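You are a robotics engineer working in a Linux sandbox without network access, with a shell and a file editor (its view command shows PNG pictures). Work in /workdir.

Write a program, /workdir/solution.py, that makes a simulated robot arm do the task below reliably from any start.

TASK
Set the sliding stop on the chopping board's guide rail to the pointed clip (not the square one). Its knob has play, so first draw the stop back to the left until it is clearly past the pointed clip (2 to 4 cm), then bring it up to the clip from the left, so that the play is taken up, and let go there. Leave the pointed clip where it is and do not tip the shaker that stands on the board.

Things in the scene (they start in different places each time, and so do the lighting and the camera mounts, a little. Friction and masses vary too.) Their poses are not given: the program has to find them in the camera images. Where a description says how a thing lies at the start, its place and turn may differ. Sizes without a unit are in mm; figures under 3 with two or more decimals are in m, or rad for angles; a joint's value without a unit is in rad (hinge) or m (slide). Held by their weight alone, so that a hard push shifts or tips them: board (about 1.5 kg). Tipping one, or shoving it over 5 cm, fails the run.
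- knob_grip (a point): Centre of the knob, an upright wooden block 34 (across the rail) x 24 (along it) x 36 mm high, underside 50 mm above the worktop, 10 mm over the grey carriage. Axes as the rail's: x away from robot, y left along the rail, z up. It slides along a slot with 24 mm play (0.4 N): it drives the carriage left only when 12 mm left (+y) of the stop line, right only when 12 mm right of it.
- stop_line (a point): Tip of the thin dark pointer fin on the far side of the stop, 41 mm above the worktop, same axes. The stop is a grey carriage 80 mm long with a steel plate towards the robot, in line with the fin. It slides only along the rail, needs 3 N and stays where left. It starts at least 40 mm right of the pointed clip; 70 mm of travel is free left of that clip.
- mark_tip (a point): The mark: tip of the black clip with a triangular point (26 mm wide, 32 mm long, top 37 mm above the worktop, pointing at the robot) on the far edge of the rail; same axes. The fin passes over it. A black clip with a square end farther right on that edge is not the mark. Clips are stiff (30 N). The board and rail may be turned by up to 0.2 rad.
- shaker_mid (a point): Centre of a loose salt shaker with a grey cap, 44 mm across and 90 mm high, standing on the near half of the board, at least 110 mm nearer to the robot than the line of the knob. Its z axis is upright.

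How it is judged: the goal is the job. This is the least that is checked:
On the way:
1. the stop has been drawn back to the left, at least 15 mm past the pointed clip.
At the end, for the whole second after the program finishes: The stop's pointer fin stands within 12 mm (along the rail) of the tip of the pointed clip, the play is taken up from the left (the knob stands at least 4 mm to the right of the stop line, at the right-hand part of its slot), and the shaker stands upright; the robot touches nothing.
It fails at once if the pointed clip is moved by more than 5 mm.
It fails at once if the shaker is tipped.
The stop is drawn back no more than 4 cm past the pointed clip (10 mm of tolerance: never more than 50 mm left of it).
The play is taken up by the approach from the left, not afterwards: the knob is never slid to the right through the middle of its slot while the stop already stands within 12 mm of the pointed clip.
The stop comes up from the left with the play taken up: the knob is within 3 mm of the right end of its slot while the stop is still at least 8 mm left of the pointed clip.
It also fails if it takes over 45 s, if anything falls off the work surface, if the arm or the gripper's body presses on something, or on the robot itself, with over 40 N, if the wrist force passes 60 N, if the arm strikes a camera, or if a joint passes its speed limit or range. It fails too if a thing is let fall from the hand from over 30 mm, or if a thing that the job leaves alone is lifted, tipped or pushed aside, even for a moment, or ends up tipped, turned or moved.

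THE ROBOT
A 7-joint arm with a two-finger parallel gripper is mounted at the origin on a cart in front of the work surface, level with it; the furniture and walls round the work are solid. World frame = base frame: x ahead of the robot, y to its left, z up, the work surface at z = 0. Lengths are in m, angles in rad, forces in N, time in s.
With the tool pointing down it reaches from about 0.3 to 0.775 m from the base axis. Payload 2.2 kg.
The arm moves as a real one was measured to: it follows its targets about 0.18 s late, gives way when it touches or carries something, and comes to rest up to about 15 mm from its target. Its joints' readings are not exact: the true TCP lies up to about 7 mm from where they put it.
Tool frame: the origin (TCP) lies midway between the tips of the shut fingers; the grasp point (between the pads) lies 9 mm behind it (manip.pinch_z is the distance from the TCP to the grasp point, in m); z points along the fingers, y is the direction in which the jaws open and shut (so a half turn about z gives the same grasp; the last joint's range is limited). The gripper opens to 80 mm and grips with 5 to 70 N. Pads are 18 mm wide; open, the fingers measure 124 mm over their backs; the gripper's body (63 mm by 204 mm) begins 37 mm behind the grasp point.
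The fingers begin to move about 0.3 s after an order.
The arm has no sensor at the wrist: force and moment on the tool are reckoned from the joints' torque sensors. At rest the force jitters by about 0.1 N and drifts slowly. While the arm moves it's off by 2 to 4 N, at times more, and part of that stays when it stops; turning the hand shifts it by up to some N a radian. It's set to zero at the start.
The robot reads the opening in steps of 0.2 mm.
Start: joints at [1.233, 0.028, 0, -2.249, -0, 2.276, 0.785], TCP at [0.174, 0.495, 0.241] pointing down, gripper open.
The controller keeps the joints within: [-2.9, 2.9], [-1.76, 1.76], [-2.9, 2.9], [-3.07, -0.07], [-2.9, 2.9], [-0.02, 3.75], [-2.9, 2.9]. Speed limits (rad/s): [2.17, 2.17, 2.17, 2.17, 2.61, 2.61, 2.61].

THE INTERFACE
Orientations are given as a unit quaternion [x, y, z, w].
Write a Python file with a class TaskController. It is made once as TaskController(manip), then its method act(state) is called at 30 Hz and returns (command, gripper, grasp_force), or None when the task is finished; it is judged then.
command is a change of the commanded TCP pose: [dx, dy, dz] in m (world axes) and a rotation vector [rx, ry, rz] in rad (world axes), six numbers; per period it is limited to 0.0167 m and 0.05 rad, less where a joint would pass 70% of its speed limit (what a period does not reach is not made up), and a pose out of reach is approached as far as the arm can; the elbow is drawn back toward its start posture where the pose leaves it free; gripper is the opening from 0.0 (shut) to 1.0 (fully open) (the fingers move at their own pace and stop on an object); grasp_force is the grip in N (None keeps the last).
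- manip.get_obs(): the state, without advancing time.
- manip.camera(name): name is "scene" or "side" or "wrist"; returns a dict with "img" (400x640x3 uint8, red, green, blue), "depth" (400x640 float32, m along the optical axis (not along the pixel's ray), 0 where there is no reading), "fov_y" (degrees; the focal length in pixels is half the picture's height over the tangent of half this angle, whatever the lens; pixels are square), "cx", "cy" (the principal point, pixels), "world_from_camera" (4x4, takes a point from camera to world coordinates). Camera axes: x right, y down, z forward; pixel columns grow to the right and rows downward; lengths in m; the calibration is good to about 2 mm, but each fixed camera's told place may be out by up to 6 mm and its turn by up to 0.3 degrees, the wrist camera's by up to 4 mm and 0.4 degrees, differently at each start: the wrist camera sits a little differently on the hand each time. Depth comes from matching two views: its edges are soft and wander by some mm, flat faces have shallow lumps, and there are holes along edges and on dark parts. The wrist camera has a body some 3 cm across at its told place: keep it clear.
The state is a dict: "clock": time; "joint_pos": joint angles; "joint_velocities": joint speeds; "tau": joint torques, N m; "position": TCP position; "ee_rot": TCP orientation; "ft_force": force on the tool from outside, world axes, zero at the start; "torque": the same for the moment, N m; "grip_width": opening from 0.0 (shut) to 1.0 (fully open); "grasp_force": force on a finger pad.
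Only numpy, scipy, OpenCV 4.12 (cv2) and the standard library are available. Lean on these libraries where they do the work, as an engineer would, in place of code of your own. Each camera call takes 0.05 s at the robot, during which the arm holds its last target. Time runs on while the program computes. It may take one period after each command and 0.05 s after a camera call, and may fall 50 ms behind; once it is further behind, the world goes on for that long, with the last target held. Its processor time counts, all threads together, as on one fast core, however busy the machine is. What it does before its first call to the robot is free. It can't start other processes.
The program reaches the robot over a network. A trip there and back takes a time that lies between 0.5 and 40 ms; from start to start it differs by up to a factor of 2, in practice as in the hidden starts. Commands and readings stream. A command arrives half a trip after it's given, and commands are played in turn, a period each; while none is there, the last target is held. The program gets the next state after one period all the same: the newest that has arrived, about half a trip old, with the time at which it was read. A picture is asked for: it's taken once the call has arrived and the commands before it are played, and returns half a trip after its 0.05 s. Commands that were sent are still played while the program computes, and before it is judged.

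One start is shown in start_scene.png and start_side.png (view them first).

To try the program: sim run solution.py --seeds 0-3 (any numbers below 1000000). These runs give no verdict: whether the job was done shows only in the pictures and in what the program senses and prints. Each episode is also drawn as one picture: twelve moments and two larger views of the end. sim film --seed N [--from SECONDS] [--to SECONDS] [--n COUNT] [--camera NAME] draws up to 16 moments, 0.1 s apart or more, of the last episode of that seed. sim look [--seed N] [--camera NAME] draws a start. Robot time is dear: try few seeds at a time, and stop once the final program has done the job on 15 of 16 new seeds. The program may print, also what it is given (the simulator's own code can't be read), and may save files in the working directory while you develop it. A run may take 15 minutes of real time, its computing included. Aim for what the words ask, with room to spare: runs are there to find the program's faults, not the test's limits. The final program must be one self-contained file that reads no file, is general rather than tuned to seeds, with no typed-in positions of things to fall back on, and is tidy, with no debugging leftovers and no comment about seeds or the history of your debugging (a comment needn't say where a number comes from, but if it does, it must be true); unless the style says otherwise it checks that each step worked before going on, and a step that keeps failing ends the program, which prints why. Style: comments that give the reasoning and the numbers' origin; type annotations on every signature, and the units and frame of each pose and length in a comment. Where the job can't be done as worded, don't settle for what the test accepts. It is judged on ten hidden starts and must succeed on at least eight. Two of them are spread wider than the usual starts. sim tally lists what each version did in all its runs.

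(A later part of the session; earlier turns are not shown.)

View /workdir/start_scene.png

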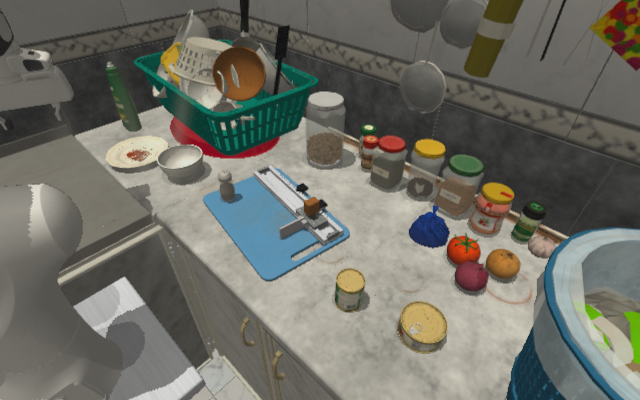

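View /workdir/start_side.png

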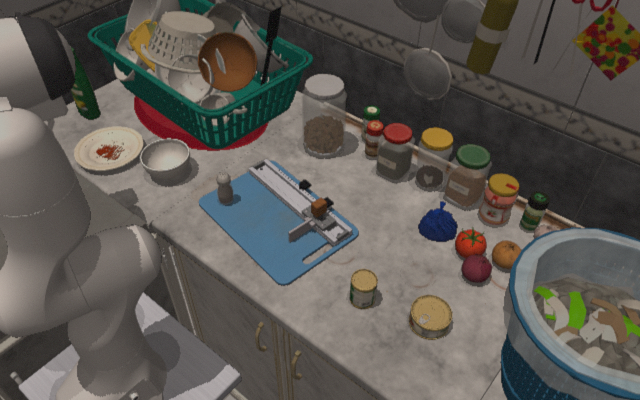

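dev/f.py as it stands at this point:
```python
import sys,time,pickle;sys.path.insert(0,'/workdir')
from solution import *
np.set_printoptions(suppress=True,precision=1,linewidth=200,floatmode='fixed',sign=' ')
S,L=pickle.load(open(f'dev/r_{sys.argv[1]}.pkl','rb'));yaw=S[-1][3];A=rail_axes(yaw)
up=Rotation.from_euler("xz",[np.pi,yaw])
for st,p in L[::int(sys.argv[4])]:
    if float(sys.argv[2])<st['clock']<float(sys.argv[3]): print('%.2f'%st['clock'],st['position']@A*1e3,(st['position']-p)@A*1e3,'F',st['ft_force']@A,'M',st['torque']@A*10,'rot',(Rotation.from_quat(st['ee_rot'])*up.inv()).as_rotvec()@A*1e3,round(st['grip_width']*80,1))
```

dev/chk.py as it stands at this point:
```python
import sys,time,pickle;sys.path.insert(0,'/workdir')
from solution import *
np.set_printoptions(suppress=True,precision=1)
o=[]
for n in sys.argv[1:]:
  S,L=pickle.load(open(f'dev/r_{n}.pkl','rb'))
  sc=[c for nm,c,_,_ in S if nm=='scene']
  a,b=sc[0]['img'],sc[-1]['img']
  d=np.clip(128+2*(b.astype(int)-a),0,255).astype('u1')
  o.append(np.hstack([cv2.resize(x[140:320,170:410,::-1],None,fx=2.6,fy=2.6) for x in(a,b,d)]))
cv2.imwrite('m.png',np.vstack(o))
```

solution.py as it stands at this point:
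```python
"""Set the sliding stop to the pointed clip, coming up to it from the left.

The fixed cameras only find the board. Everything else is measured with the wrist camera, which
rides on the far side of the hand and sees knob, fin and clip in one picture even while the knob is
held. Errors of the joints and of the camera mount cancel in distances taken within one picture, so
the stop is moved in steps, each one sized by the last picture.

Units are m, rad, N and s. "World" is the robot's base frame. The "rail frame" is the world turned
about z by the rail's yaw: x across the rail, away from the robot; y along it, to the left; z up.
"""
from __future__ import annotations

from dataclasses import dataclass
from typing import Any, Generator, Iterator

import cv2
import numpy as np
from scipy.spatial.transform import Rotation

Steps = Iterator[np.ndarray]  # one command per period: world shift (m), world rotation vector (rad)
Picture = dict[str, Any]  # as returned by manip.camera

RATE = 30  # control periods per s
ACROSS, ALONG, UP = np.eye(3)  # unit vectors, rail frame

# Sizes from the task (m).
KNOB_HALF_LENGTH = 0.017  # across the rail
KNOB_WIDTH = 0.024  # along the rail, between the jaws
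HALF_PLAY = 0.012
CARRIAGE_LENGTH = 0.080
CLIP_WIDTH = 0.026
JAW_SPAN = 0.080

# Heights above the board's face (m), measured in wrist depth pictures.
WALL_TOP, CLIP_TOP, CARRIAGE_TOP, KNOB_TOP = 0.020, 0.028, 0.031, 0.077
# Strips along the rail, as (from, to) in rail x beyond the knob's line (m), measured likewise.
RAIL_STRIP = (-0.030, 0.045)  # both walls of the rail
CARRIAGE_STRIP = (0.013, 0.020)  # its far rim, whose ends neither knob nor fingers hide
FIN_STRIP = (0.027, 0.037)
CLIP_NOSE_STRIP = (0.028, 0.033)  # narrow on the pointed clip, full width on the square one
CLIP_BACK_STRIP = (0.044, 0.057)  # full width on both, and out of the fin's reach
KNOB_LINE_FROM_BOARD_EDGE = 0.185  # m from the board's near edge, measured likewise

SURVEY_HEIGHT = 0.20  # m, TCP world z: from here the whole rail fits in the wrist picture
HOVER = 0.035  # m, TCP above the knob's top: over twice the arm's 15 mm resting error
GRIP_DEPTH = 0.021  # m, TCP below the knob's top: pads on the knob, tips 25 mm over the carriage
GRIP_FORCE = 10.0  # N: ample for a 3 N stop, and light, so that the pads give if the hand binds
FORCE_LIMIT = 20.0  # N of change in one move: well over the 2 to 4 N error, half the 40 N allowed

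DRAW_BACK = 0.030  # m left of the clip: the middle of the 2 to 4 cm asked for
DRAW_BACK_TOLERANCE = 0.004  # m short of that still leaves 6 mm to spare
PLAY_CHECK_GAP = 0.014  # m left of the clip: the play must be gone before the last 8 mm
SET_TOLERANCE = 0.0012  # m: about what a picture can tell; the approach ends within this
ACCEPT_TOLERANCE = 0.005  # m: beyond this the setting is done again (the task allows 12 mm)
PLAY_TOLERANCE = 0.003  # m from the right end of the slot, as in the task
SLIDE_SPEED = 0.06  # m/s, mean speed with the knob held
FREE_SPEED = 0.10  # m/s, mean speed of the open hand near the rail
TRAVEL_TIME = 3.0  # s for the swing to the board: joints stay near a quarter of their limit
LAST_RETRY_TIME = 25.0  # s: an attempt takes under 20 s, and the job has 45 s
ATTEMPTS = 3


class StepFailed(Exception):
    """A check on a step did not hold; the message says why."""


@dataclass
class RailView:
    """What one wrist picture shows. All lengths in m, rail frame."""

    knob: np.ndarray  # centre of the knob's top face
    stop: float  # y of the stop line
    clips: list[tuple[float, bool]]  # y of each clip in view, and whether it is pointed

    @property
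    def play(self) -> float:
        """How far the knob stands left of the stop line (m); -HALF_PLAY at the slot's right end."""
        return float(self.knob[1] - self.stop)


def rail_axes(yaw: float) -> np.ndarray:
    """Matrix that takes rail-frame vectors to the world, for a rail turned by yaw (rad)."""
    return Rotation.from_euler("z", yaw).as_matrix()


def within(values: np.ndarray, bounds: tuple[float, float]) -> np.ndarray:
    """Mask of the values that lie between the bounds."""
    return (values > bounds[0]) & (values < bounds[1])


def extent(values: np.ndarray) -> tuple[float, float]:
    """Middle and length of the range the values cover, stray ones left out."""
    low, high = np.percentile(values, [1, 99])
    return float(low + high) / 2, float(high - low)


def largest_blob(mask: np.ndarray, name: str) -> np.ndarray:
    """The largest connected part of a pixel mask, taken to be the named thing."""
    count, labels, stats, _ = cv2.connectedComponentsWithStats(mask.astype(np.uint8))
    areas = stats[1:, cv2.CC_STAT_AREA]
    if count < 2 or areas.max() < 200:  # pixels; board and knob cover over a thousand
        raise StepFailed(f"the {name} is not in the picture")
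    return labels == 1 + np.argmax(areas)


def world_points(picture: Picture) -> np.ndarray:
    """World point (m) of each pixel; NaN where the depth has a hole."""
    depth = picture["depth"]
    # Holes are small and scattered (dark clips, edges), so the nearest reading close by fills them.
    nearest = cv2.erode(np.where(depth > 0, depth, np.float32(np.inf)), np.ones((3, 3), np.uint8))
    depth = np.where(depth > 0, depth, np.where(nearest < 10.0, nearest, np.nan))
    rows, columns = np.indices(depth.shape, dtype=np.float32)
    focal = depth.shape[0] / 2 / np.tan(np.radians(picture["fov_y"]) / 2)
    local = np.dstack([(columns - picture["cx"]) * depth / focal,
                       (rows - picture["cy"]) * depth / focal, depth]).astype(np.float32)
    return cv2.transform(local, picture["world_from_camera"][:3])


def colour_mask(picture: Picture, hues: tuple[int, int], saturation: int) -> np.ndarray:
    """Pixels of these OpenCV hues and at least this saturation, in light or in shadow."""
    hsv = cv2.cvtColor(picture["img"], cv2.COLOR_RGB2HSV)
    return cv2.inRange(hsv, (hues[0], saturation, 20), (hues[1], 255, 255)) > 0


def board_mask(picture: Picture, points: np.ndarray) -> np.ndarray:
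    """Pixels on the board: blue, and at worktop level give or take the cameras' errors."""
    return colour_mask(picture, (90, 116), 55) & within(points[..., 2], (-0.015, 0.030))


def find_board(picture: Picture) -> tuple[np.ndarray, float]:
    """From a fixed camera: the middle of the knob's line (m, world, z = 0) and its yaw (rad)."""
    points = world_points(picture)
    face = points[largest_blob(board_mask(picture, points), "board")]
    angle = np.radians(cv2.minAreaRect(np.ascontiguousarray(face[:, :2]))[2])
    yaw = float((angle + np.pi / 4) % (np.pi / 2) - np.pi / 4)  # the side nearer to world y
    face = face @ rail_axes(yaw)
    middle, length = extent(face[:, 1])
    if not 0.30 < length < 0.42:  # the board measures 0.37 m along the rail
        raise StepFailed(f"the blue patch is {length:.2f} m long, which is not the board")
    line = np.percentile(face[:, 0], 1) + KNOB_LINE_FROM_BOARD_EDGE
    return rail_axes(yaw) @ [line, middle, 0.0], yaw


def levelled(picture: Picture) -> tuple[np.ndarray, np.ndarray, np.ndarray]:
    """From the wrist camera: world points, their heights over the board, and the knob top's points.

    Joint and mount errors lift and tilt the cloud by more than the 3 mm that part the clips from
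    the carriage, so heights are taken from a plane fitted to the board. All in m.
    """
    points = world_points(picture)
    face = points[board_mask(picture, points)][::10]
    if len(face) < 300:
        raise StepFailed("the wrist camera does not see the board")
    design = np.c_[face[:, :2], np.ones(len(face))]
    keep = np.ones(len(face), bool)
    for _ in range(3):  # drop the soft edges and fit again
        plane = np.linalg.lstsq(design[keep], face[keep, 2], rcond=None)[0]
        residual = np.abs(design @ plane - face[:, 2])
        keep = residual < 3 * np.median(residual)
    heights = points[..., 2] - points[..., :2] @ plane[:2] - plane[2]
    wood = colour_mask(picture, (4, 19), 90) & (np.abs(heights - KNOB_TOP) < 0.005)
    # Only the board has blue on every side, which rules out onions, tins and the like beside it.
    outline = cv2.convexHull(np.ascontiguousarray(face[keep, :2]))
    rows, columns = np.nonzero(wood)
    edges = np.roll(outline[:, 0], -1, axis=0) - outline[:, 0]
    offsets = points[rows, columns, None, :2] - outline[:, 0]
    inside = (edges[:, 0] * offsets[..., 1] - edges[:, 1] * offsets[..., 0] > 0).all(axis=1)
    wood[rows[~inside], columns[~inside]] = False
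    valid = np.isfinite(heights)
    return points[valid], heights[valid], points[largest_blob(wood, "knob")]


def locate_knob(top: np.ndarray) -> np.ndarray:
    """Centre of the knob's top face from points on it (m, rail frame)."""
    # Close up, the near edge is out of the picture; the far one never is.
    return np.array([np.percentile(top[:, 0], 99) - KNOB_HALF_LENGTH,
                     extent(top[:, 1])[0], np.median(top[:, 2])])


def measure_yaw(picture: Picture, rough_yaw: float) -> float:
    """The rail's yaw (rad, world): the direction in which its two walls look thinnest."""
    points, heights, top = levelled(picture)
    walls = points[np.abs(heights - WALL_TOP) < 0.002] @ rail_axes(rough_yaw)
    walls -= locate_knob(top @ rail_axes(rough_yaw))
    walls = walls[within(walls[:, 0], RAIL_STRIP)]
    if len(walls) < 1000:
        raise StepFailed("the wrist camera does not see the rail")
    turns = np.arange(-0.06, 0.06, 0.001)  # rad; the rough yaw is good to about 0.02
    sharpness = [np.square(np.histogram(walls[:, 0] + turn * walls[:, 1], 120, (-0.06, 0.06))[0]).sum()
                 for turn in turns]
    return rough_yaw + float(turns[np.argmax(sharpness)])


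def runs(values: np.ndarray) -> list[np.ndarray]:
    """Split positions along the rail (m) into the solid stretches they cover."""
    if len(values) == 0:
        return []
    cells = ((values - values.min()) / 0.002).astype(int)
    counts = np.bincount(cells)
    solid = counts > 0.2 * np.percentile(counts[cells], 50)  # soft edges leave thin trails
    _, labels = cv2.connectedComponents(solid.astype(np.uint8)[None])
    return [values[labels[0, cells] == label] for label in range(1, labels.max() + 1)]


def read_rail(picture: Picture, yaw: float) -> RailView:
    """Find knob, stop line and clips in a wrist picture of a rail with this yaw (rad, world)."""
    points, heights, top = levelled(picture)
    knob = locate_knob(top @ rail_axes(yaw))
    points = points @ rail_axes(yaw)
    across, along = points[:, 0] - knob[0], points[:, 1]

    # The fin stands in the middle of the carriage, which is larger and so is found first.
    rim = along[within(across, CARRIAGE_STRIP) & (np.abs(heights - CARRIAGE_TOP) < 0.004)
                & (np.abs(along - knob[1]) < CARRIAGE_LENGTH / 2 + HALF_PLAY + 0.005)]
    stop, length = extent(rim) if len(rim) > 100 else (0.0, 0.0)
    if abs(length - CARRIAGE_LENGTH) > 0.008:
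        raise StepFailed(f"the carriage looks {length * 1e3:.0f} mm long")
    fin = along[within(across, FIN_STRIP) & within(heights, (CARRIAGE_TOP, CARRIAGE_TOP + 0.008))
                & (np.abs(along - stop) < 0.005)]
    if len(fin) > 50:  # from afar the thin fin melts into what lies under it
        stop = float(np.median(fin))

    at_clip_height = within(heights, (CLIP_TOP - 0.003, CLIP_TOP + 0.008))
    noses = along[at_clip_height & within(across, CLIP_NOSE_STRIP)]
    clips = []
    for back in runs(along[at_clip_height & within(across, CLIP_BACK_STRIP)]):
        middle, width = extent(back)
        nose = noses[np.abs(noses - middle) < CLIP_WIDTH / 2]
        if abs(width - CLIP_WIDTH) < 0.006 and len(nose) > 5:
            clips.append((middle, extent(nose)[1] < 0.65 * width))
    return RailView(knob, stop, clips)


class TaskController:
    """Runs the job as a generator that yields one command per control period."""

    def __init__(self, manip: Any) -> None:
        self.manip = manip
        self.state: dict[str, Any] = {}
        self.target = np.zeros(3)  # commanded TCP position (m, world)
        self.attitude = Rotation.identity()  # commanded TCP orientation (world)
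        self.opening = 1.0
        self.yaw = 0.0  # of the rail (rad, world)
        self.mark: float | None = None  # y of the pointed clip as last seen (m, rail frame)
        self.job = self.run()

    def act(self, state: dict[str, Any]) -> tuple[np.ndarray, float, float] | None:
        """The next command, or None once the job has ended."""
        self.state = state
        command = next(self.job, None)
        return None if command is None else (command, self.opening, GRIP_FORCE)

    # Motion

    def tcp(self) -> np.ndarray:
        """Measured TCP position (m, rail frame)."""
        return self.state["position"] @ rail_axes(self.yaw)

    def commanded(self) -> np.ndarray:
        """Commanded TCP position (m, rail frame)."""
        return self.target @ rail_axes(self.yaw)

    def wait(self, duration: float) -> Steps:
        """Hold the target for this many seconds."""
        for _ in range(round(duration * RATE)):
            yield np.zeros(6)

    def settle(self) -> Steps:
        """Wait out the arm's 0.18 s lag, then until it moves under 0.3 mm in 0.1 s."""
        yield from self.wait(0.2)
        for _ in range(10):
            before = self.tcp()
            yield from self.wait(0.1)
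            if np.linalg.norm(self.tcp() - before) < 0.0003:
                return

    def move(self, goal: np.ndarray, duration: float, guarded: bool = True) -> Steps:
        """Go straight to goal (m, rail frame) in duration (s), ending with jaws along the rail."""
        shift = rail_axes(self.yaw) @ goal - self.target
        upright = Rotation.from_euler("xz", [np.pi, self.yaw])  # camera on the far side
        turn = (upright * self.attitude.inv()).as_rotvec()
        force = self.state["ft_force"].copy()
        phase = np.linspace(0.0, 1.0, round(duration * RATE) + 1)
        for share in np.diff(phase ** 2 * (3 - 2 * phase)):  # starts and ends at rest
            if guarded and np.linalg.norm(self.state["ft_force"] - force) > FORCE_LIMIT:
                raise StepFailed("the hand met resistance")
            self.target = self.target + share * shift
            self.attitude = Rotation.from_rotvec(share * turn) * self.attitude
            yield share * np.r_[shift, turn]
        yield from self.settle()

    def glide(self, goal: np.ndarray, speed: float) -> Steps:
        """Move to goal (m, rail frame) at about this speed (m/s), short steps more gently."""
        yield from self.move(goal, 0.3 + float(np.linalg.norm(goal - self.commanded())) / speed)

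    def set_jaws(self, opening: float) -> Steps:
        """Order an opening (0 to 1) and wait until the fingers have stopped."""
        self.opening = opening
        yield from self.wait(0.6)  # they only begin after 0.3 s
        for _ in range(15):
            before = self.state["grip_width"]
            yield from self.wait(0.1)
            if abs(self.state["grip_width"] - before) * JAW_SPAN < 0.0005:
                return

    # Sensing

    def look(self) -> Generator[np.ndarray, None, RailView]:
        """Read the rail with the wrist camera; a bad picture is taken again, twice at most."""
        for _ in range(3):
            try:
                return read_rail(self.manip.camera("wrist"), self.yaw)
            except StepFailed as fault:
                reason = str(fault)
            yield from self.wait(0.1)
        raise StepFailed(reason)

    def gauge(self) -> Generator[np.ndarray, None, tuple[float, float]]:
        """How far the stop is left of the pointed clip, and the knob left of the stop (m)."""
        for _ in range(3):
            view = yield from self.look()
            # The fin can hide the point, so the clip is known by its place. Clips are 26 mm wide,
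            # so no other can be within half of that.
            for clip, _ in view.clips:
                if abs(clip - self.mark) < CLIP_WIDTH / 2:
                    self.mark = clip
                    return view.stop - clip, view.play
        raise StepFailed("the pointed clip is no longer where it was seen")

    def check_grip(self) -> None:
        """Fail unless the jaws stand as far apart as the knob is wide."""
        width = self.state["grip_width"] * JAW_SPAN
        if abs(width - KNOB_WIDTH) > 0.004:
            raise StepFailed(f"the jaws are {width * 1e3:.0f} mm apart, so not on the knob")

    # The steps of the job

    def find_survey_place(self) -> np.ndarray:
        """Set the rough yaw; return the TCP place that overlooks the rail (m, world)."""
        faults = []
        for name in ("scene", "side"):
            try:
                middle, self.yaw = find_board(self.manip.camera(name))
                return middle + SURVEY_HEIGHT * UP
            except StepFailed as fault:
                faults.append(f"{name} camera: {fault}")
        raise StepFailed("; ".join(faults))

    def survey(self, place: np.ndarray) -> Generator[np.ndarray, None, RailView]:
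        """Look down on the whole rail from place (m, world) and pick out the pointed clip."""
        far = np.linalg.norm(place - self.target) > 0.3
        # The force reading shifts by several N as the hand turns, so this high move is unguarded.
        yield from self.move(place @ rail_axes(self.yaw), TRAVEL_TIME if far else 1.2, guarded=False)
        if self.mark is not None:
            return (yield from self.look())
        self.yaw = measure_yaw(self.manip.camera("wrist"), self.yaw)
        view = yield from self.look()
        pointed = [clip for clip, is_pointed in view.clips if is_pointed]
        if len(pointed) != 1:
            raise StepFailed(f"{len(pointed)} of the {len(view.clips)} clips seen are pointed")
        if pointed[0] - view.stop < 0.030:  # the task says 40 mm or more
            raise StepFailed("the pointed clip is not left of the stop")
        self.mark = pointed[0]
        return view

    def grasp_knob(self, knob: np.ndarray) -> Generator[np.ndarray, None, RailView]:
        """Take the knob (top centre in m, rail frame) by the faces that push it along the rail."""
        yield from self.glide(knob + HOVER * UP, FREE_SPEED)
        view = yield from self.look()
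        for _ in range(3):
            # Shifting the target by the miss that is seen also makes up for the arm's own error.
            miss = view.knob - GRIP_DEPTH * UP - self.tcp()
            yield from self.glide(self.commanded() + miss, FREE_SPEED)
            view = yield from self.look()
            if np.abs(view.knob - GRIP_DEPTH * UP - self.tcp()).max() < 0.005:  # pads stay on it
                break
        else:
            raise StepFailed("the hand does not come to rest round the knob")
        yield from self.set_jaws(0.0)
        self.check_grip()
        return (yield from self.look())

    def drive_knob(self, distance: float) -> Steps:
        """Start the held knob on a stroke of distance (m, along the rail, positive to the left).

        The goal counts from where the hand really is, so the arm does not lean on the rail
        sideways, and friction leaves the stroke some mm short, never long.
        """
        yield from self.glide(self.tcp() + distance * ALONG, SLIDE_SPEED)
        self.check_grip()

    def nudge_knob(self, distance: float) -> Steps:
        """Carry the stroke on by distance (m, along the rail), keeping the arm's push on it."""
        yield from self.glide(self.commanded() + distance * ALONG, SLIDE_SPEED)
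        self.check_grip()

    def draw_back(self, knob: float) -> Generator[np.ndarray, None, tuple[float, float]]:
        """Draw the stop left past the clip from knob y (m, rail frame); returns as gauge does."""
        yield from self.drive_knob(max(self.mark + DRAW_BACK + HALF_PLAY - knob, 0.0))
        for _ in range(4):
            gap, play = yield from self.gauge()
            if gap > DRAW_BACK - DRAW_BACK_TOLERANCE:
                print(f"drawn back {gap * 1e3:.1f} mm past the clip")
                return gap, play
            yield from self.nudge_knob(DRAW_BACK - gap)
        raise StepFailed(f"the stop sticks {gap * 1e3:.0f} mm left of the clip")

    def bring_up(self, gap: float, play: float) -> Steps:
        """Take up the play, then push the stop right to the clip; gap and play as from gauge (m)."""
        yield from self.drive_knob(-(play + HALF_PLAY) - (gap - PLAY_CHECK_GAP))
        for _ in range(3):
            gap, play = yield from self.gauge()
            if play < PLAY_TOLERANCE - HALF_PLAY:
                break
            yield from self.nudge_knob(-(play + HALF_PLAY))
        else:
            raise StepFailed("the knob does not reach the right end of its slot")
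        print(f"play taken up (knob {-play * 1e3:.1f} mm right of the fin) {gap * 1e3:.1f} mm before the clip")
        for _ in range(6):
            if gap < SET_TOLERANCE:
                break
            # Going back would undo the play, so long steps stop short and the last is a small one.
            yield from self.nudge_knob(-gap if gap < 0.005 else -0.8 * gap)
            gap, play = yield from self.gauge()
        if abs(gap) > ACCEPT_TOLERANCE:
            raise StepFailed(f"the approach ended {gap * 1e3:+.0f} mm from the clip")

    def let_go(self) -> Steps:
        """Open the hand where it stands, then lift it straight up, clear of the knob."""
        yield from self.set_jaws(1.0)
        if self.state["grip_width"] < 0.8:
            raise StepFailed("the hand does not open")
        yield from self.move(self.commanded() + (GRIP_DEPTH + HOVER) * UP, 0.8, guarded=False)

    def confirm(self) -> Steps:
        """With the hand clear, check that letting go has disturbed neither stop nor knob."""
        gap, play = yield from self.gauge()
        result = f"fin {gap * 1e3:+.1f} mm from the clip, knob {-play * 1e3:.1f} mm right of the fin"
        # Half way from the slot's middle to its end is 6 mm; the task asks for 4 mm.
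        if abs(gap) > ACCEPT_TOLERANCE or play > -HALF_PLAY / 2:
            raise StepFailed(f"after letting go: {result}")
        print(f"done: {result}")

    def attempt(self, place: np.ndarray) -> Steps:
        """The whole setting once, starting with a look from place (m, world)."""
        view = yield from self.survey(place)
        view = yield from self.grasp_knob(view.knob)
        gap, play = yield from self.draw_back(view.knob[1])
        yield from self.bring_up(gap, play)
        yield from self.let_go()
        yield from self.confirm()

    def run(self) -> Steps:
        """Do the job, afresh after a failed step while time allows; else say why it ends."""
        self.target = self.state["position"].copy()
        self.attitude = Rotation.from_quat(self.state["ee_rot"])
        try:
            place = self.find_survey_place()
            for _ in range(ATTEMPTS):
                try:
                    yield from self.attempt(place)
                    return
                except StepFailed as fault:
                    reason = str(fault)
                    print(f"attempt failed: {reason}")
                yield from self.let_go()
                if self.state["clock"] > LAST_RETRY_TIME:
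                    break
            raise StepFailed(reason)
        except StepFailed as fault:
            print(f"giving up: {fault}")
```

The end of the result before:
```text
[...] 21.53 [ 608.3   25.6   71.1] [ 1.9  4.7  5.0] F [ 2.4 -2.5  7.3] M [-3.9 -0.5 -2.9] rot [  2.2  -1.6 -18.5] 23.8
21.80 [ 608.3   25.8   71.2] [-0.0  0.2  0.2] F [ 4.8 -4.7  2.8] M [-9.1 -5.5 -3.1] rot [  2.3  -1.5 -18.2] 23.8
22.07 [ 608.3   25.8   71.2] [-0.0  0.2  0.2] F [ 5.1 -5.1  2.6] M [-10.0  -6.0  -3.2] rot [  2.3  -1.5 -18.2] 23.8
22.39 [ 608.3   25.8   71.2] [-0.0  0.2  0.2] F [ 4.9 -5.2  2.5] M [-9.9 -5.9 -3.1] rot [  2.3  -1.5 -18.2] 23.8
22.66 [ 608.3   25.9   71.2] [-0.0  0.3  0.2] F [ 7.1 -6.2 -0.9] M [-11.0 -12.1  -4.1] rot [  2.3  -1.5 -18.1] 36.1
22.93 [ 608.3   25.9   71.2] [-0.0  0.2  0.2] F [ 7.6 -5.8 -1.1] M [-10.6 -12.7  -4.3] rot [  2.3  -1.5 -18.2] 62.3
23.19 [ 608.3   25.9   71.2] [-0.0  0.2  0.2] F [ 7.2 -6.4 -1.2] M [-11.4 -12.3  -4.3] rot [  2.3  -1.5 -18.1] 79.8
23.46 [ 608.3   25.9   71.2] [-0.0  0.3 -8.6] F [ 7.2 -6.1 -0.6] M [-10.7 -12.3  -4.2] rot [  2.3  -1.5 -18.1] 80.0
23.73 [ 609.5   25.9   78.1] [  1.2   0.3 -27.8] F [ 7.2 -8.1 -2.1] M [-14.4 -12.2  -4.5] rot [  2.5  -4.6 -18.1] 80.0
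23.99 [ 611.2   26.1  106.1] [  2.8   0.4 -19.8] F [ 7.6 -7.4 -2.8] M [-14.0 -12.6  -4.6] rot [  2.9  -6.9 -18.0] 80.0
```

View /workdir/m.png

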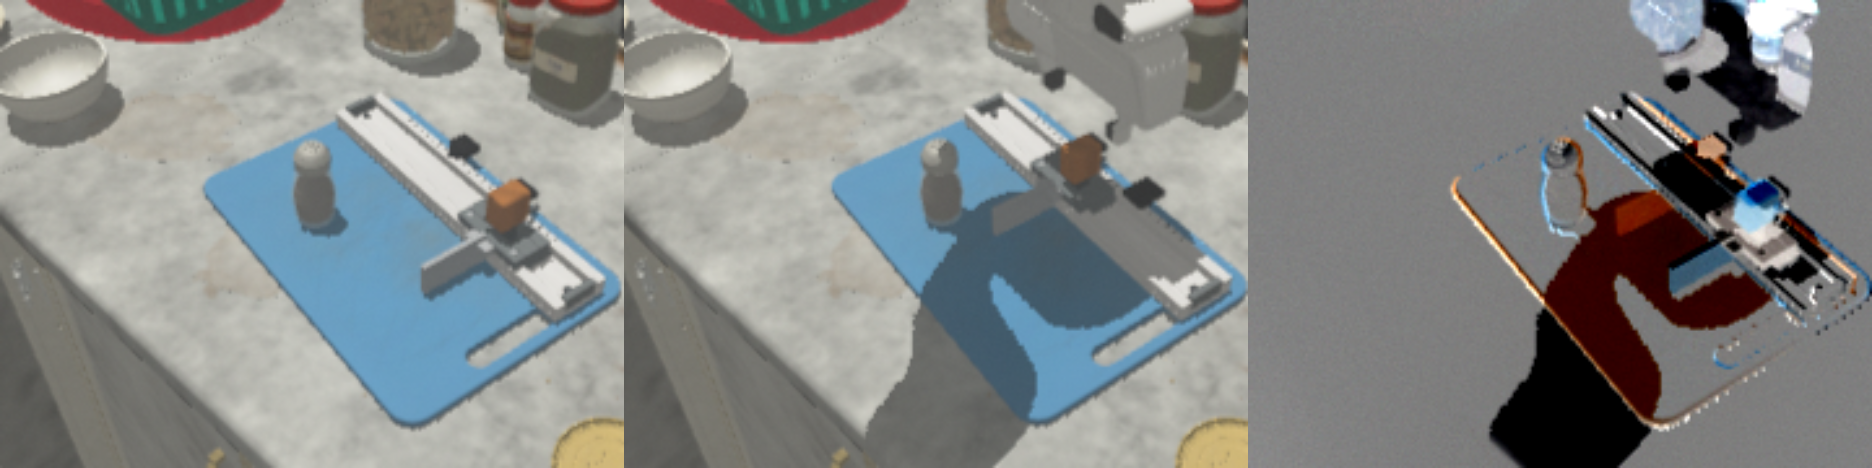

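```bash
cd /workdir; cat > dev/sh.py <<'E'
import sys,time,pickle;sys.path.insert(0,'/workdir')
from solution import *
from scipy.optimize import least_squares
def meas(c,yaw):
    P,h,top=levelled(c);A=rail_axes(yaw);v=read_rail(c,yaw);P=P@A;x=P[:,0]-v.knob[0];y=P[:,1]
    pl=x[(abs(y-v.stop)<.003)&(abs(h-.037)<.002)&(x<-.03)&(x>-.1)]
    m=(x<-.07)&(x>-.19)&(h>.05)&(h<.095)&(abs(y-v.stop-.08)<.2)
    if m.sum()<200: return None
    y0=np.median(y[m]);m=(x<-.07)&(x>-.19)&(abs(y-y0)<.03)&(h>.018)&(h<.037)&(abs(y-v.stop)>.006)
    if m.sum()<100: return None
    far=np.percentile(x[m],97);m&=x>far-.012
    r=least_squares(lambda p:np.hypot(x[m]-p[0],y[m]-p[1])-.021,[far-.021,y0],loss='soft_l1',f_scale=.001).x
    mk=[a for a,b in v.clips if b]
    return 'plate %.1f shakerfar %.1f centre %.1f  left of clip %.1f'%(np.percentile(pl,1)*1e3 if len(pl) else 0,far*1e3,r[0]*1e3,(r[1]-mk[0])*1e3 if mk else np.nan)
for n in sys.argv[1:]:
  S,L=pickle.load(open(f'dev/r_{n}.pkl','rb'))
  W=[(c,y) for nm,c,st,y in S if nm=='wrist']
  print(n,meas(*W[1]),'|',meas(*W[-1]))
E
python3 dev/sh.py 85515 101686 80850
```

```text
85515 plate -87.4 shakerfar -91.0 centre -112.4  left of clip 26.7 | None
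101686 plate -89.2 shakerfar -86.0 centre -107.2  left of clip 43.9 | None
80850 plate -88.5 shakerfar -111.1 centre -132.9  left of clip 63.4 | None
```

```bash
cd /workdir; python3 - <<'E'
s=open('solution.py').read()
def rep(a,b):
    global s
    assert s.count(a)==1,a
    s=s.replace(a,b)
rep('''the stop is moved in steps, each one sized by the last picture.
''','''the stop is moved in steps, each one sized by the last picture.

The board lies loose and slides at about 6 N, little more than the stop needs. So while the knob is
held, only the motion along the rail is set by position. The other two directions are set by force:
no lean across the rail, and a steady press down, which anchors the board.
''')
rep('''GRIP_FORCE = 10.0  # N: ample for a 3 N stop, and light, so that the pads give if the hand binds
FORCE_LIMIT = 20.0  # N of change in one move: well over the 2 to 4 N error, half the 40 N allowed
''','''GRIP_FORCE = 45.0  # N: the pads must carry the press by friction
PRESS = 15.0  # N down on the knob: the board's own weight again, which doubles its hold
FORCE_GAIN = 0.004  # m/s per N: on the arm's measured 0.5 N/mm, 2 rad/s, calm with a 0.18 s lag
MAX_LEAN = np.array([0.020, 0.0, 0.045])  # m, rail frame, from TCP to target: 10 N and 22 N
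FORCE_LIMIT = 20.0  # N of change in one move: well over the 2 to 4 N error, half the 40 N allowed
BOARD_SHIFT_LIMIT = 0.025  # m along the rail: half of what the task allows
''')
rep("SLIDE_SPEED = 0.06 ","SLIDE_SPEED = 0.04 ")
rep("LAST_RETRY_TIME = 25.0  # s: an attempt takes under 20 s, and the job has 45 s","LAST_RETRY_TIME = 23.0  # s: a further attempt takes about 20 s, and the job has 45 s")
rep('''        self.job = self.run()
''','''        self.first_mark = 0.0  # the same, as first seen
        self.wanted_force: np.ndarray | None = None  # reading to hold while pressing (N, rail frame)
        self.job = self.run()
''')
rep('''    def wait(self, duration: float) -> Steps:
        """Hold the target for this many seconds."""
        for _ in range(round(duration * RATE)):
            yield np.zeros(6)
''','''    def force(self) -> np.ndarray:
        """Reading of the force on the tool (N, rail frame); only its changes mean much."""
        return self.state["ft_force"] @ rail_axes(self.yaw)

    def step(self, shift: np.ndarray, turn: np.ndarray) -> np.ndarray:
        """One period's command for a shift (m, world) and a turn (rad, world), the press added."""
        if self.wanted_force is not None:
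            lean = self.commanded() - self.tcp()
            change = FORCE_GAIN / RATE * (self.force() - self.wanted_force)
            # The bound stops a wind-up, and leaves the direction along the rail alone.
            change = np.clip(change, np.minimum(-MAX_LEAN - lean, 0), np.maximum(MAX_LEAN - lean, 0))
            shift = shift + rail_axes(self.yaw) @ (change * (ACROSS + UP))
        self.target = self.target + shift
        self.attitude = Rotation.from_rotvec(turn) * self.attitude
        return np.r_[shift, turn]

    def wait(self, duration: float) -> Steps:
        """Stay in place for this many seconds."""
        for _ in range(round(duration * RATE)):
            yield self.step(np.zeros(3), np.zeros(3))
''')
rep('''        force = self.state["ft_force"].copy()
''','''        force = self.force()
''')
rep('''np.linalg.norm(self.state["ft_force"] - force)''','np.linalg.norm(self.force() - force)')
rep('''            self.target = self.target + share * shift
            self.attitude = Rotation.from_rotvec(share * turn) * self.attitude
            yield share * np.r_[shift, turn]
''','''            yield self.step(share * shift, share * turn)
''')
rep('''            # The fin can hide the point, so the clip is known by its place. Clips are 26 mm wide,
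            # so no other can be within half of that.
            for clip, _ in view.clips:
                if abs(clip - self.mark) < CLIP_WIDTH / 2:
                    self.mark = clip
                    return view.stop - clip, view.play
''','''            # The fin can hide the point; then the clip is known by its place, as no other clip
            # can be within half a clip's width of that.
            for clip, pointed in view.clips:
                if abs(clip - self.mark) < (2 * BOARD_SHIFT_LIMIT if pointed else CLIP_WIDTH / 2):
                    self.mark = clip
                    if abs(clip - self.first_mark) > BOARD_SHIFT_LIMIT:
                        raise BoardSlides("the board slides along with the stop")
                    return view.stop - clip, view.play
''')
rep('''

@dataclass''','''

class BoardSlides(StepFailed):
    """The board is being dragged, which another attempt would only make worse."""


@dataclass''')
rep("        self.mark = pointed[0]\n","        self.mark = self.first_mark = pointed[0]\n")
rep('''        yield from self.set_jaws(0.0)
        self.check_grip()
        return (yield from self.look())
''','''        free_force = self.force()
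        yield from self.set_jaws(0.0)
        self.check_grip()
        yield from self.press_down(free_force)
        return (yield from self.look())

    def press_down(self, free_force: np.ndarray) -> Steps:
        """Start pressing on the held knob; free_force is the free hand's reading (N, rail frame)."""
        height = self.tcp()[2]
        self.wanted_force = free_force + PRESS * UP
        for _ in range(30):
            yield from self.wait(0.1)
            if height - self.tcp()[2] > 0.008:
                raise StepFailed("the pads slip down the knob")
            if self.force()[2] - free_force[2] > 0.75 * PRESS:  # the rest builds up on the way
                return
        raise StepFailed("the press on the knob does not build up")
''')
rep('''        The goal counts from where the hand really is, so the arm does not lean on the rail
        sideways, and friction leaves the stroke some mm short, never long.
        """
        yield from self.glide(self.tcp() + distance * ALONG, SLIDE_SPEED)
        self.check_grip()
''','''        The goal counts from where the hand really is, so friction leaves the stroke some mm
        short, never long.
        """
        yield from self.nudge_knob(self.tcp()[1] + distance - self.commanded()[1])
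''')
rep('''        """Open the hand where it stands, then lift it straight up, clear of the knob."""
''','''        """Take the load off the arm, so that it does not spring; open; lift clear of the knob."""
        self.wanted_force = None
        yield from self.move(self.tcp(), 0.6, guarded=False)
''')
rep('''                    reason = str(fault)
                    print(f"attempt failed: {reason}")
                yield from self.let_go()
                if self.state["clock"] > LAST_RETRY_TIME:
                    break
            raise StepFailed(reason)
''','''                    last_fault = fault
                    print(f"attempt failed: {fault}")
                yield from self.let_go()
                if isinstance(last_fault, BoardSlides) or self.state["clock"] > LAST_RETRY_TIME:
                    break
            raise last_fault
''')
open('solution.py','w').write(s)
w=open('dev/wrap.txt').read()
w=w.replace("np.round((s.tcp()-s.commanded())*1e3,1))","np.round((s.tcp()-s.commanded())*1e3,1),None if s.wanted_force is None else (s.force()-s.wanted_force).round(1))")
w+='''    def attempt(s,place):
        yield from super().attempt(place)
        print('  end t%.1f'%s.state['clock'])
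        yield from s.survey(place)
'''
open('dev/wrap.txt','w').write(w)
E
cat solution.py dev/wrap.txt > dev/run.py; sim run dev/run.py --seeds 0-1;  python3 dev/f.py 85515 8 24 8;python3 dev/chk.py 85515 101686; python3 dev/sh.py 85515 101686
```

View /workdir/m.png

```text
seed 0: ran (25.48 s)
  peaks (forces smoothed over 0.04 s; joint_speed as a share of its limit): {'wrist_N': 16.46, 'joint_speed': 0.23}
  printed:
      t9.5 grasp [-0.2 -2.9 19.9] knob [ 0.603 -0.061  0.091] gap -113 play -9.0 yaw -0.188
      t14.2 gap 16.4 play 11.8 mark 66.0 [ 8.  -9.  27.9] [-0.8 -3.5  0.4]
      t15.3 gap 30.4 play 11.8 mark 66.3 [ 7.9 -8.4 27.9] [-0.6 -5.7  1.3]
    drawn back 30.4 mm past the clip
      t17.2 gap 26.7 play -11.6 mark 65.1 [18.2 11.8 23. ] [-0.   2.5  0.3]
    play taken up (knob 11.6 mm right of the fin) 26.7 mm before the clip
      t18.4 gap 4.7 play -11.6 mark 64.7 [18.3 10.8 22.8] [ 0.4  0.5 -0.5]
      t19.3 gap 0.5 play -11.6 mark 64.7 [17.  11.2 22.6] [-0.2  2.7  0.5]
      t22.5 gap 0.9 play -11.7 mark 63.5 [ 1.9  0.6 -1.7] None
    done: fin +0.9 mm from the clip, knob 11.7 mm right of the fin
      end t22.5
    dump 85515
seed 1: ran (24.11 s)
  peaks (forces smoothed over 0.04 s; joint_speed as a share of its limit): {'wrist_N': 18.23, 'joint_speed': 0.18}
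  printed:
      t9.2 grasp [-0.7  1.6 21.1] knob [ 0.557 -0.128  0.089] gap -70 play -12.0 yaw 0.178
      t12.9 gap 16.3 play 12.0 mark -42.6 [ 15.4 -10.   18.8] [-0.3 -1.6  0.2]
      t13.9 gap 30.1 play 12.0 mark -42.3 [12.9 -9.6 22.6] [ 1.  -1.9 -3.3]
    drawn back 30.1 mm past the clip
      t15.9 gap 23.3 play -12.0 mark -43.0 [12.1  8.4 31.5] [-1.6  4.6 -0.4]
    play taken up (knob 12.0 mm right of the fin) 23.3 mm before the clip
      t17.1 gap 5.0 play -12.0 mark -43.4 [10.5  8.3 30.9] [ 1.7  3.9 -0.3]
      t17.9 gap 0.9 play -12.1 mark -43.4 [ 5.2  9.2 31.3] [1.4 6.3 1.2]
      t21.1 gap 0.8 play -11.6 mark -44.8 [ 2.6  0.3 -2.2] None
    done: fin +0.8 mm from the clip, knob 11.6 mm right of the fin
      end t21.1
    dump 101686
seed 0 drawn, picture: /workdir/pics/film_8_0.png
seed 1 drawn, picture: /workdir/pics/film_8_1.png
2 run
8.27 [603.6 -56.5  71.4] [-5.6  2.3  2.1] F [ 8.8 -5.4 -1.2] M [ -9.9 -15.2  -4.9] rot [  2.2   8.5 -10.7] 64.5
8.53 [603.6 -56.6  71.3] [-5.6  2.2  2.0] F [ 8.8 -5.5 -0.7] M [ -9.8 -15.2  -5.0] rot [ 2.5  8.6 -8.3] 37.8
8.80 [603.7 -56.3  71.3] [-5.5  2.5  2.0] F [ 7.6 -5.5  0.1] M [-11.3 -12.6  -5.3] rot [ 2.3  8.7 -4.5] 23.5
9.07 [603.6 -56.6  71.2] [-3.5  2.2 13.1] F [ 6.1 -6.6  2.5] M [-13.4  -9.6  -5.5] rot [ 3.0  8.7 -3.7] 23.5
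9.33 [603.7 -57.5  71.1] [  1.4   1.3  19.6] F [ 3.8 -5.8  9.3] M [-11.5  -4.3  -5.5] rot [ 3.2  8.2 -3.5] 23.5
9.65 [603.6 -58.9  70.9] [ 8.0 -0.7 20.9] F [ 1.6 -7.2 14.9] M [-13.6   1.2  -5.4] rot [ 2.9  6.7 -3.6] 23.5
9.92 [603.4 -58.9  70.9] [13.0 -4.5 19.4] F [ 6.2 -8.6 15.0] M [-15.3  -6.8  -6.8] rot [ 2.0 -1.6 -2.8] 23.5
10.18 [603.4 -55.6  70.9] [14.9 -7.9 18.9] F [ 8.8 -7.4 12.7] M [-14.1 -10.5  -7.2] rot [ 2.5 -8.6 -3.1] 23.5
10.45 [603.4 -49.2  70.8] [ 15.6 -10.5  19.6] F [ 8.0 -6.5 11.8] M [-14.3  -8.7  -6.6] rot [  4.5 -11.5  -3.5] 23.5
10.72 [603.5 -40.6  70.8] [ 16.4 -13.0  19.8] F [ 8.6 -8.2 14.8] M [-16.4 -10.1  -6.8] rot [  5.8 -13.6  -3.8] 23.5
10.98 [603.6 -32.3  70.8] [ 17.0 -17.4  20.1] F [  9.7 -10.1  10.8] M [-21.5 -11.1  -6.5] rot [  3.4 -14.9  -4.3] 23.5
11.25 [603.7 -22.0  70.8] [ 17.8 -20.9  21.9] F [  7.4 -11.4  12.4] M [-23.0  -7.2  -5.7] rot [  2.8 -15.2  -4.2] 23.5
11.52 [603.8  -6.7  70.7] [ 18.6 -20.3  22.2] F [  9.5 -10.2  13.0] M [-20.9 -11.7  -5.8] rot [  2.8 -18.0  -1.0] 23.5
11.78 [ 603.9    8.3   70.8] [ 17.1 -20.1  22.5] F [ 12.3 -10.2  10.8] M [-21.1 -16.4  -6.5] rot [  3.3 -19.3  -1.0] 23.5
12.05 [ 604.0   23.1   70.8] [ 13.2 -20.0  26.9] F [ 11.8 -11.0   9.0] M [-22.9 -16.1  -5.8] rot [  3.7 -21.5  -1.1] 23.5
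12.32 [ 604.1   37.6   70.7] [ 10.5 -19.7  28.8] F [11.6 -8.7 11.9] M [-18.5 -16.3  -4.9] rot [  3.9 -25.3   0.8] 23.5
12.58 [ 604.3   51.2   70.7] [  7.1 -19.3  29.6] F [12.7 -9.1 12.6] M [-19.6 -17.8  -5.9] rot [  4.2 -28.4   1.3] 23.5
12.85 [ 604.5   64.2   70.7] [  6.0 -18.0  29.1] F [ 10.0 -10.2  14.4] M [-21.8 -13.1  -5.5] rot [  5.0 -30.0   1.3] 23.5
13.12 [ 604.7   75.7   70.7] [  5.5 -16.4  28.3] F [ 8.6 -9.7 14.0] M [-20.8 -10.4  -5.3] rot [  5.7 -31.7   1.4] 23.5
13.38 [ 604.8   85.0   70.7] [  6.7 -14.6  28.2] F [  7.3 -10.9  13.0] M [-23.2  -8.3  -4.8] rot [  6.1 -31.3   1.3] 23.5
13.65 [ 604.7   91.9   70.7] [  7.7 -12.6  28.5] F [ 10.1 -12.2  11.3] M [-26.2 -13.5  -5.7] rot [  6.3 -32.4   1.2] 23.5
13.92 [ 604.8   96.1   70.7] [  6.7 -10.2  28.5] F [ 8.3 -9.8 13.9] M [-21.2 -10.3  -5.0] rot [  6.6 -33.0   1.1] 23.5
14.18 [ 604.8   97.3   70.8] [ 7.9 -9.0 27.9] F [ 8.3 -9.0 13.3] M [-19.7 -10.4  -4.5] rot [  6.6 -32.6   1.1] 23.5
14.55 [ 604.8   97.4   70.7] [  8.7 -13.0  27.7] F [ 8.4 -9.7 12.8] M [-21.0 -10.8  -4.4] rot [  6.6 -32.6   1.0] 23.5
14.82 [ 604.8  102.4   70.7] [  8.0 -15.9  29.0] F [ 10.3 -10.7  12.7] M [-23.1 -13.9  -5.5] rot [  7.0 -33.5   1.0] 23.5
15.08 [ 605.0  110.3   70.7] [ 7.2 -9.5 28.8] F [  8.7 -10.5  14.2] M [-23.0 -11.0  -5.4] rot [  7.5 -34.0   1.2] 23.5
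15.46 [ 605.0  111.4   70.8] [ 8.2 -7.8 27.4] F [  8.4 -11.2  14.3] M [-23.5 -10.5  -5.1] rot [  7.4 -33.1   1.1] 23.5
15.72 [ 605.0  111.4   70.8] [ 8.9 -1.1 26.2] F [  8.5 -11.3  14.2] M [-23.6 -10.7  -5.2] rot [  7.4 -33.1   1.1] 23.5
15.99 [ 605.0  111.1   70.8] [ 10.3   9.9  24.9] F [ 6.9 -7.4 14.4] M [-15.2  -7.6  -4.3] rot [  7.4 -33.0   0.5] 23.5
16.26 [ 605.2  104.7   70.7] [ 14.0  16.4  21.8] F [ 4.2 -6.0 17.0] M [-12.8  -3.0   0.3] rot [  6.3 -28.6  -9.0] 23.5
16.52 [ 604.9   92.9   70.7] [ 17.0  15.5  21.1] F [ 9.1 -5.9 11.8] M [-13.1 -13.3  -0.2] rot [  4.6 -24.3  -9.5] 23.5
16.79 [ 604.8   84.5   70.7] [ 18.4  12.9  22.3] F [ 8.4 -2.7 10.5] M [ -5.9 -12.5   0.2] rot [  4.1 -22.7  -8.3] 23.5
17.06 [ 604.8   83.3   70.6] [ 18.2  12.1  23.2] F [ 9.3 -3.0 13.3] M [ -6.1 -13.9  -0.5] rot [  4.1 -23.5  -8.1] 23.5
17.43 [ 604.8   83.0   70.6] [ 18.3  14.0  22.8] F [ 9.1 -3.3 13.1] M [ -6.3 -13.4  -0.4] rot [  4.1 -23.5  -8.1] 23.5
17.70 [ 604.7   79.7   70.6] [ 19.2  19.8  24.0] F [ 7.2 -2.3 12.6] M [ -5.1 -10.1   0.4] rot [  4.0 -23.3  -8.0] 23.5
17.97 [ 604.6   69.7   70.6] [ 19.5  18.3  23.4] F [10.8 -3.0 14.8] M [ -4.9 -16.5  -1.0] rot [  3.8 -25.1  -8.2] 23.5
18.23 [ 604.6   61.6   70.7] [ 18.5  11.6  22.4] F [ 8.2 -4.2 12.5] M [ -7.6 -11.6  -0.1] rot [  3.4 -24.8  -8.1] 23.5
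18.60 [ 604.5   60.8   70.6] [ 18.2  11.5  23.0] F [ 9.4 -4.9 12.7] M [ -9.2 -13.9  -0.9] rot [  3.4 -24.7  -7.9] 23.5
18.87 [ 604.6   60.1   70.6] [ 18.0  14.6  23.3] F [ 9.4 -4.9 13.5] M [ -9.1 -13.1  -1.3] rot [  3.3 -24.6  -7.7] 23.5
19.13 [ 604.6   56.9   70.6] [ 17.0  11.7  22.8] F [ 9.8 -3.6 13.6] M [ -6.7 -13.9  -1.3] rot [  3.2 -24.3  -7.9] 23.5
19.51 [ 604.6   56.4   70.7] [ 13.8   9.1  18.3] F [ 9.0 -3.0 12.7] M [ -5.6 -12.5  -0.9] rot [  3.2 -24.3  -7.9] 23.5
19.77 [ 604.7   56.5   70.9] [ 3.3  2.2  4.5] F [10.4 -3.6  6.2] M [ -7.4 -15.7  -1.0] rot [  3.3 -24.6  -7.7] 23.5
20.04 [ 604.0   56.5   71.2] [-0.6  0.1  0.6] F [10.6 -5.0 -2.2] M [-10.7 -18.8  -2.5] rot [  2.6 -17.0  -7.7] 23.5
20.31 [ 604.0   56.5   71.2] [-0.6  0.1  0.6] F [10.5 -5.0 -2.2] M [-10.8 -19.2  -2.6] rot [  2.4 -14.9  -7.7] 23.5
20.57 [ 604.0   56.5   71.2] [-0.6  0.1  0.6] F [10.8 -5.1 -2.3] M [-10.9 -19.5  -2.6] rot [  2.4 -14.9  -7.7] 23.5
20.84 [ 602.3   56.4   70.5] [-2.2 -0.0 -0.1] F [ 7.9 -5.7  0.2] M [ -9.5 -13.4  -4.4] rot [ 1.7 -7.3 -7.6] 45.8
21.11 [ 602.2   56.4   70.5] [-2.3 -0.0 -0.2] F [ 7.5 -5.7  0.1] M [ -9.4 -12.8  -4.2] rot [ 1.7 -6.9 -7.7] 72.3
21.38 [ 602.2   56.4   70.5] [-2.3 -0.0 -0.4] F [ 7.2 -5.2  0.7] M [ -8.5 -12.4  -4.1] rot [ 1.7 -6.9 -7.6] 80.0
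21.64 [ 602.6   56.4   71.1] [ -2.0  -0.0 -17.3] F [ 7.2 -4.8 -1.8] M [ -8.8 -12.3  -4.1] rot [ 1.6 -6.2 -7.6] 80.0
21.91 [ 605.3   56.7   86.9] [  0.8   0.3 -28.2] F [ 7.0 -7.3 -0.7] M [-12.6 -11.9  -4.2] rot [ 1.8 -5.5 -7.6] 80.0
22.18 [ 606.6   57.0  115.5] [  2.1   0.6 -11.1] F [ 7.3 -7.3 -1.0] M [-13.2 -12.5  -4.5] rot [ 2.5 -7.4 -7.5] 80.0
22.44 [ 606.6   57.0  125.0] [ 2.0  0.6 -1.7] F [ 7.4 -5.3 -1.4] M [ -9.6 -12.4  -4.2] rot [ 2.6 -7.5 -7.5] 80.0
22.82 [ 606.3   57.0  124.9] [  2.4   4.1 -11.0] F [ 7.6 -4.9 -1.4] M [ -9.1 -12.8  -4.3] rot [ 2.5 -6.1 -7.5] 80.0
23.08 [ 605.9   55.2  133.2] [  3.5  10.4 -24.1] F [ 8.6 -7.9 -1.2] M [-13.9 -14.7  -5.2] rot [  2.5  -4.7 -10.3] 80.0
23.35 [ 605.3   47.1  157.4] [  4.7  11.3 -23.6] F [ 7.2 -6.1 -1.7] M [-11.4 -12.1  -4.3] rot [  2.5  -5.8 -22.9] 80.0
23.62 [ 603.5   38.3  181.7] [  4.1   8.7 -15.8] F [ 6.1 -8.6 -3.4] M [-16.3 -10.1  -4.1] rot [  2.0  -6.5 -27.1] 80.0
23.88 [ 601.8   33.2  195.6] [ 2.6  4.6 -4.4] F [ 7.2 -6.9 -2.1] M [-12.9 -12.1  -4.5] rot [  2.0  -6.8 -27.3] 80.0
85515 plate -87.4 shakerfar -91.0 centre -112.4  left of clip 26.7 | plate -88.2 shakerfar -91.1 centre -112.8  left of clip 26.7
101686 plate -89.2 shakerfar -86.0 centre -107.2  left of clip 43.9 | plate -89.6 shakerfar -86.8 centre -108.7  left of clip 47.4
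```

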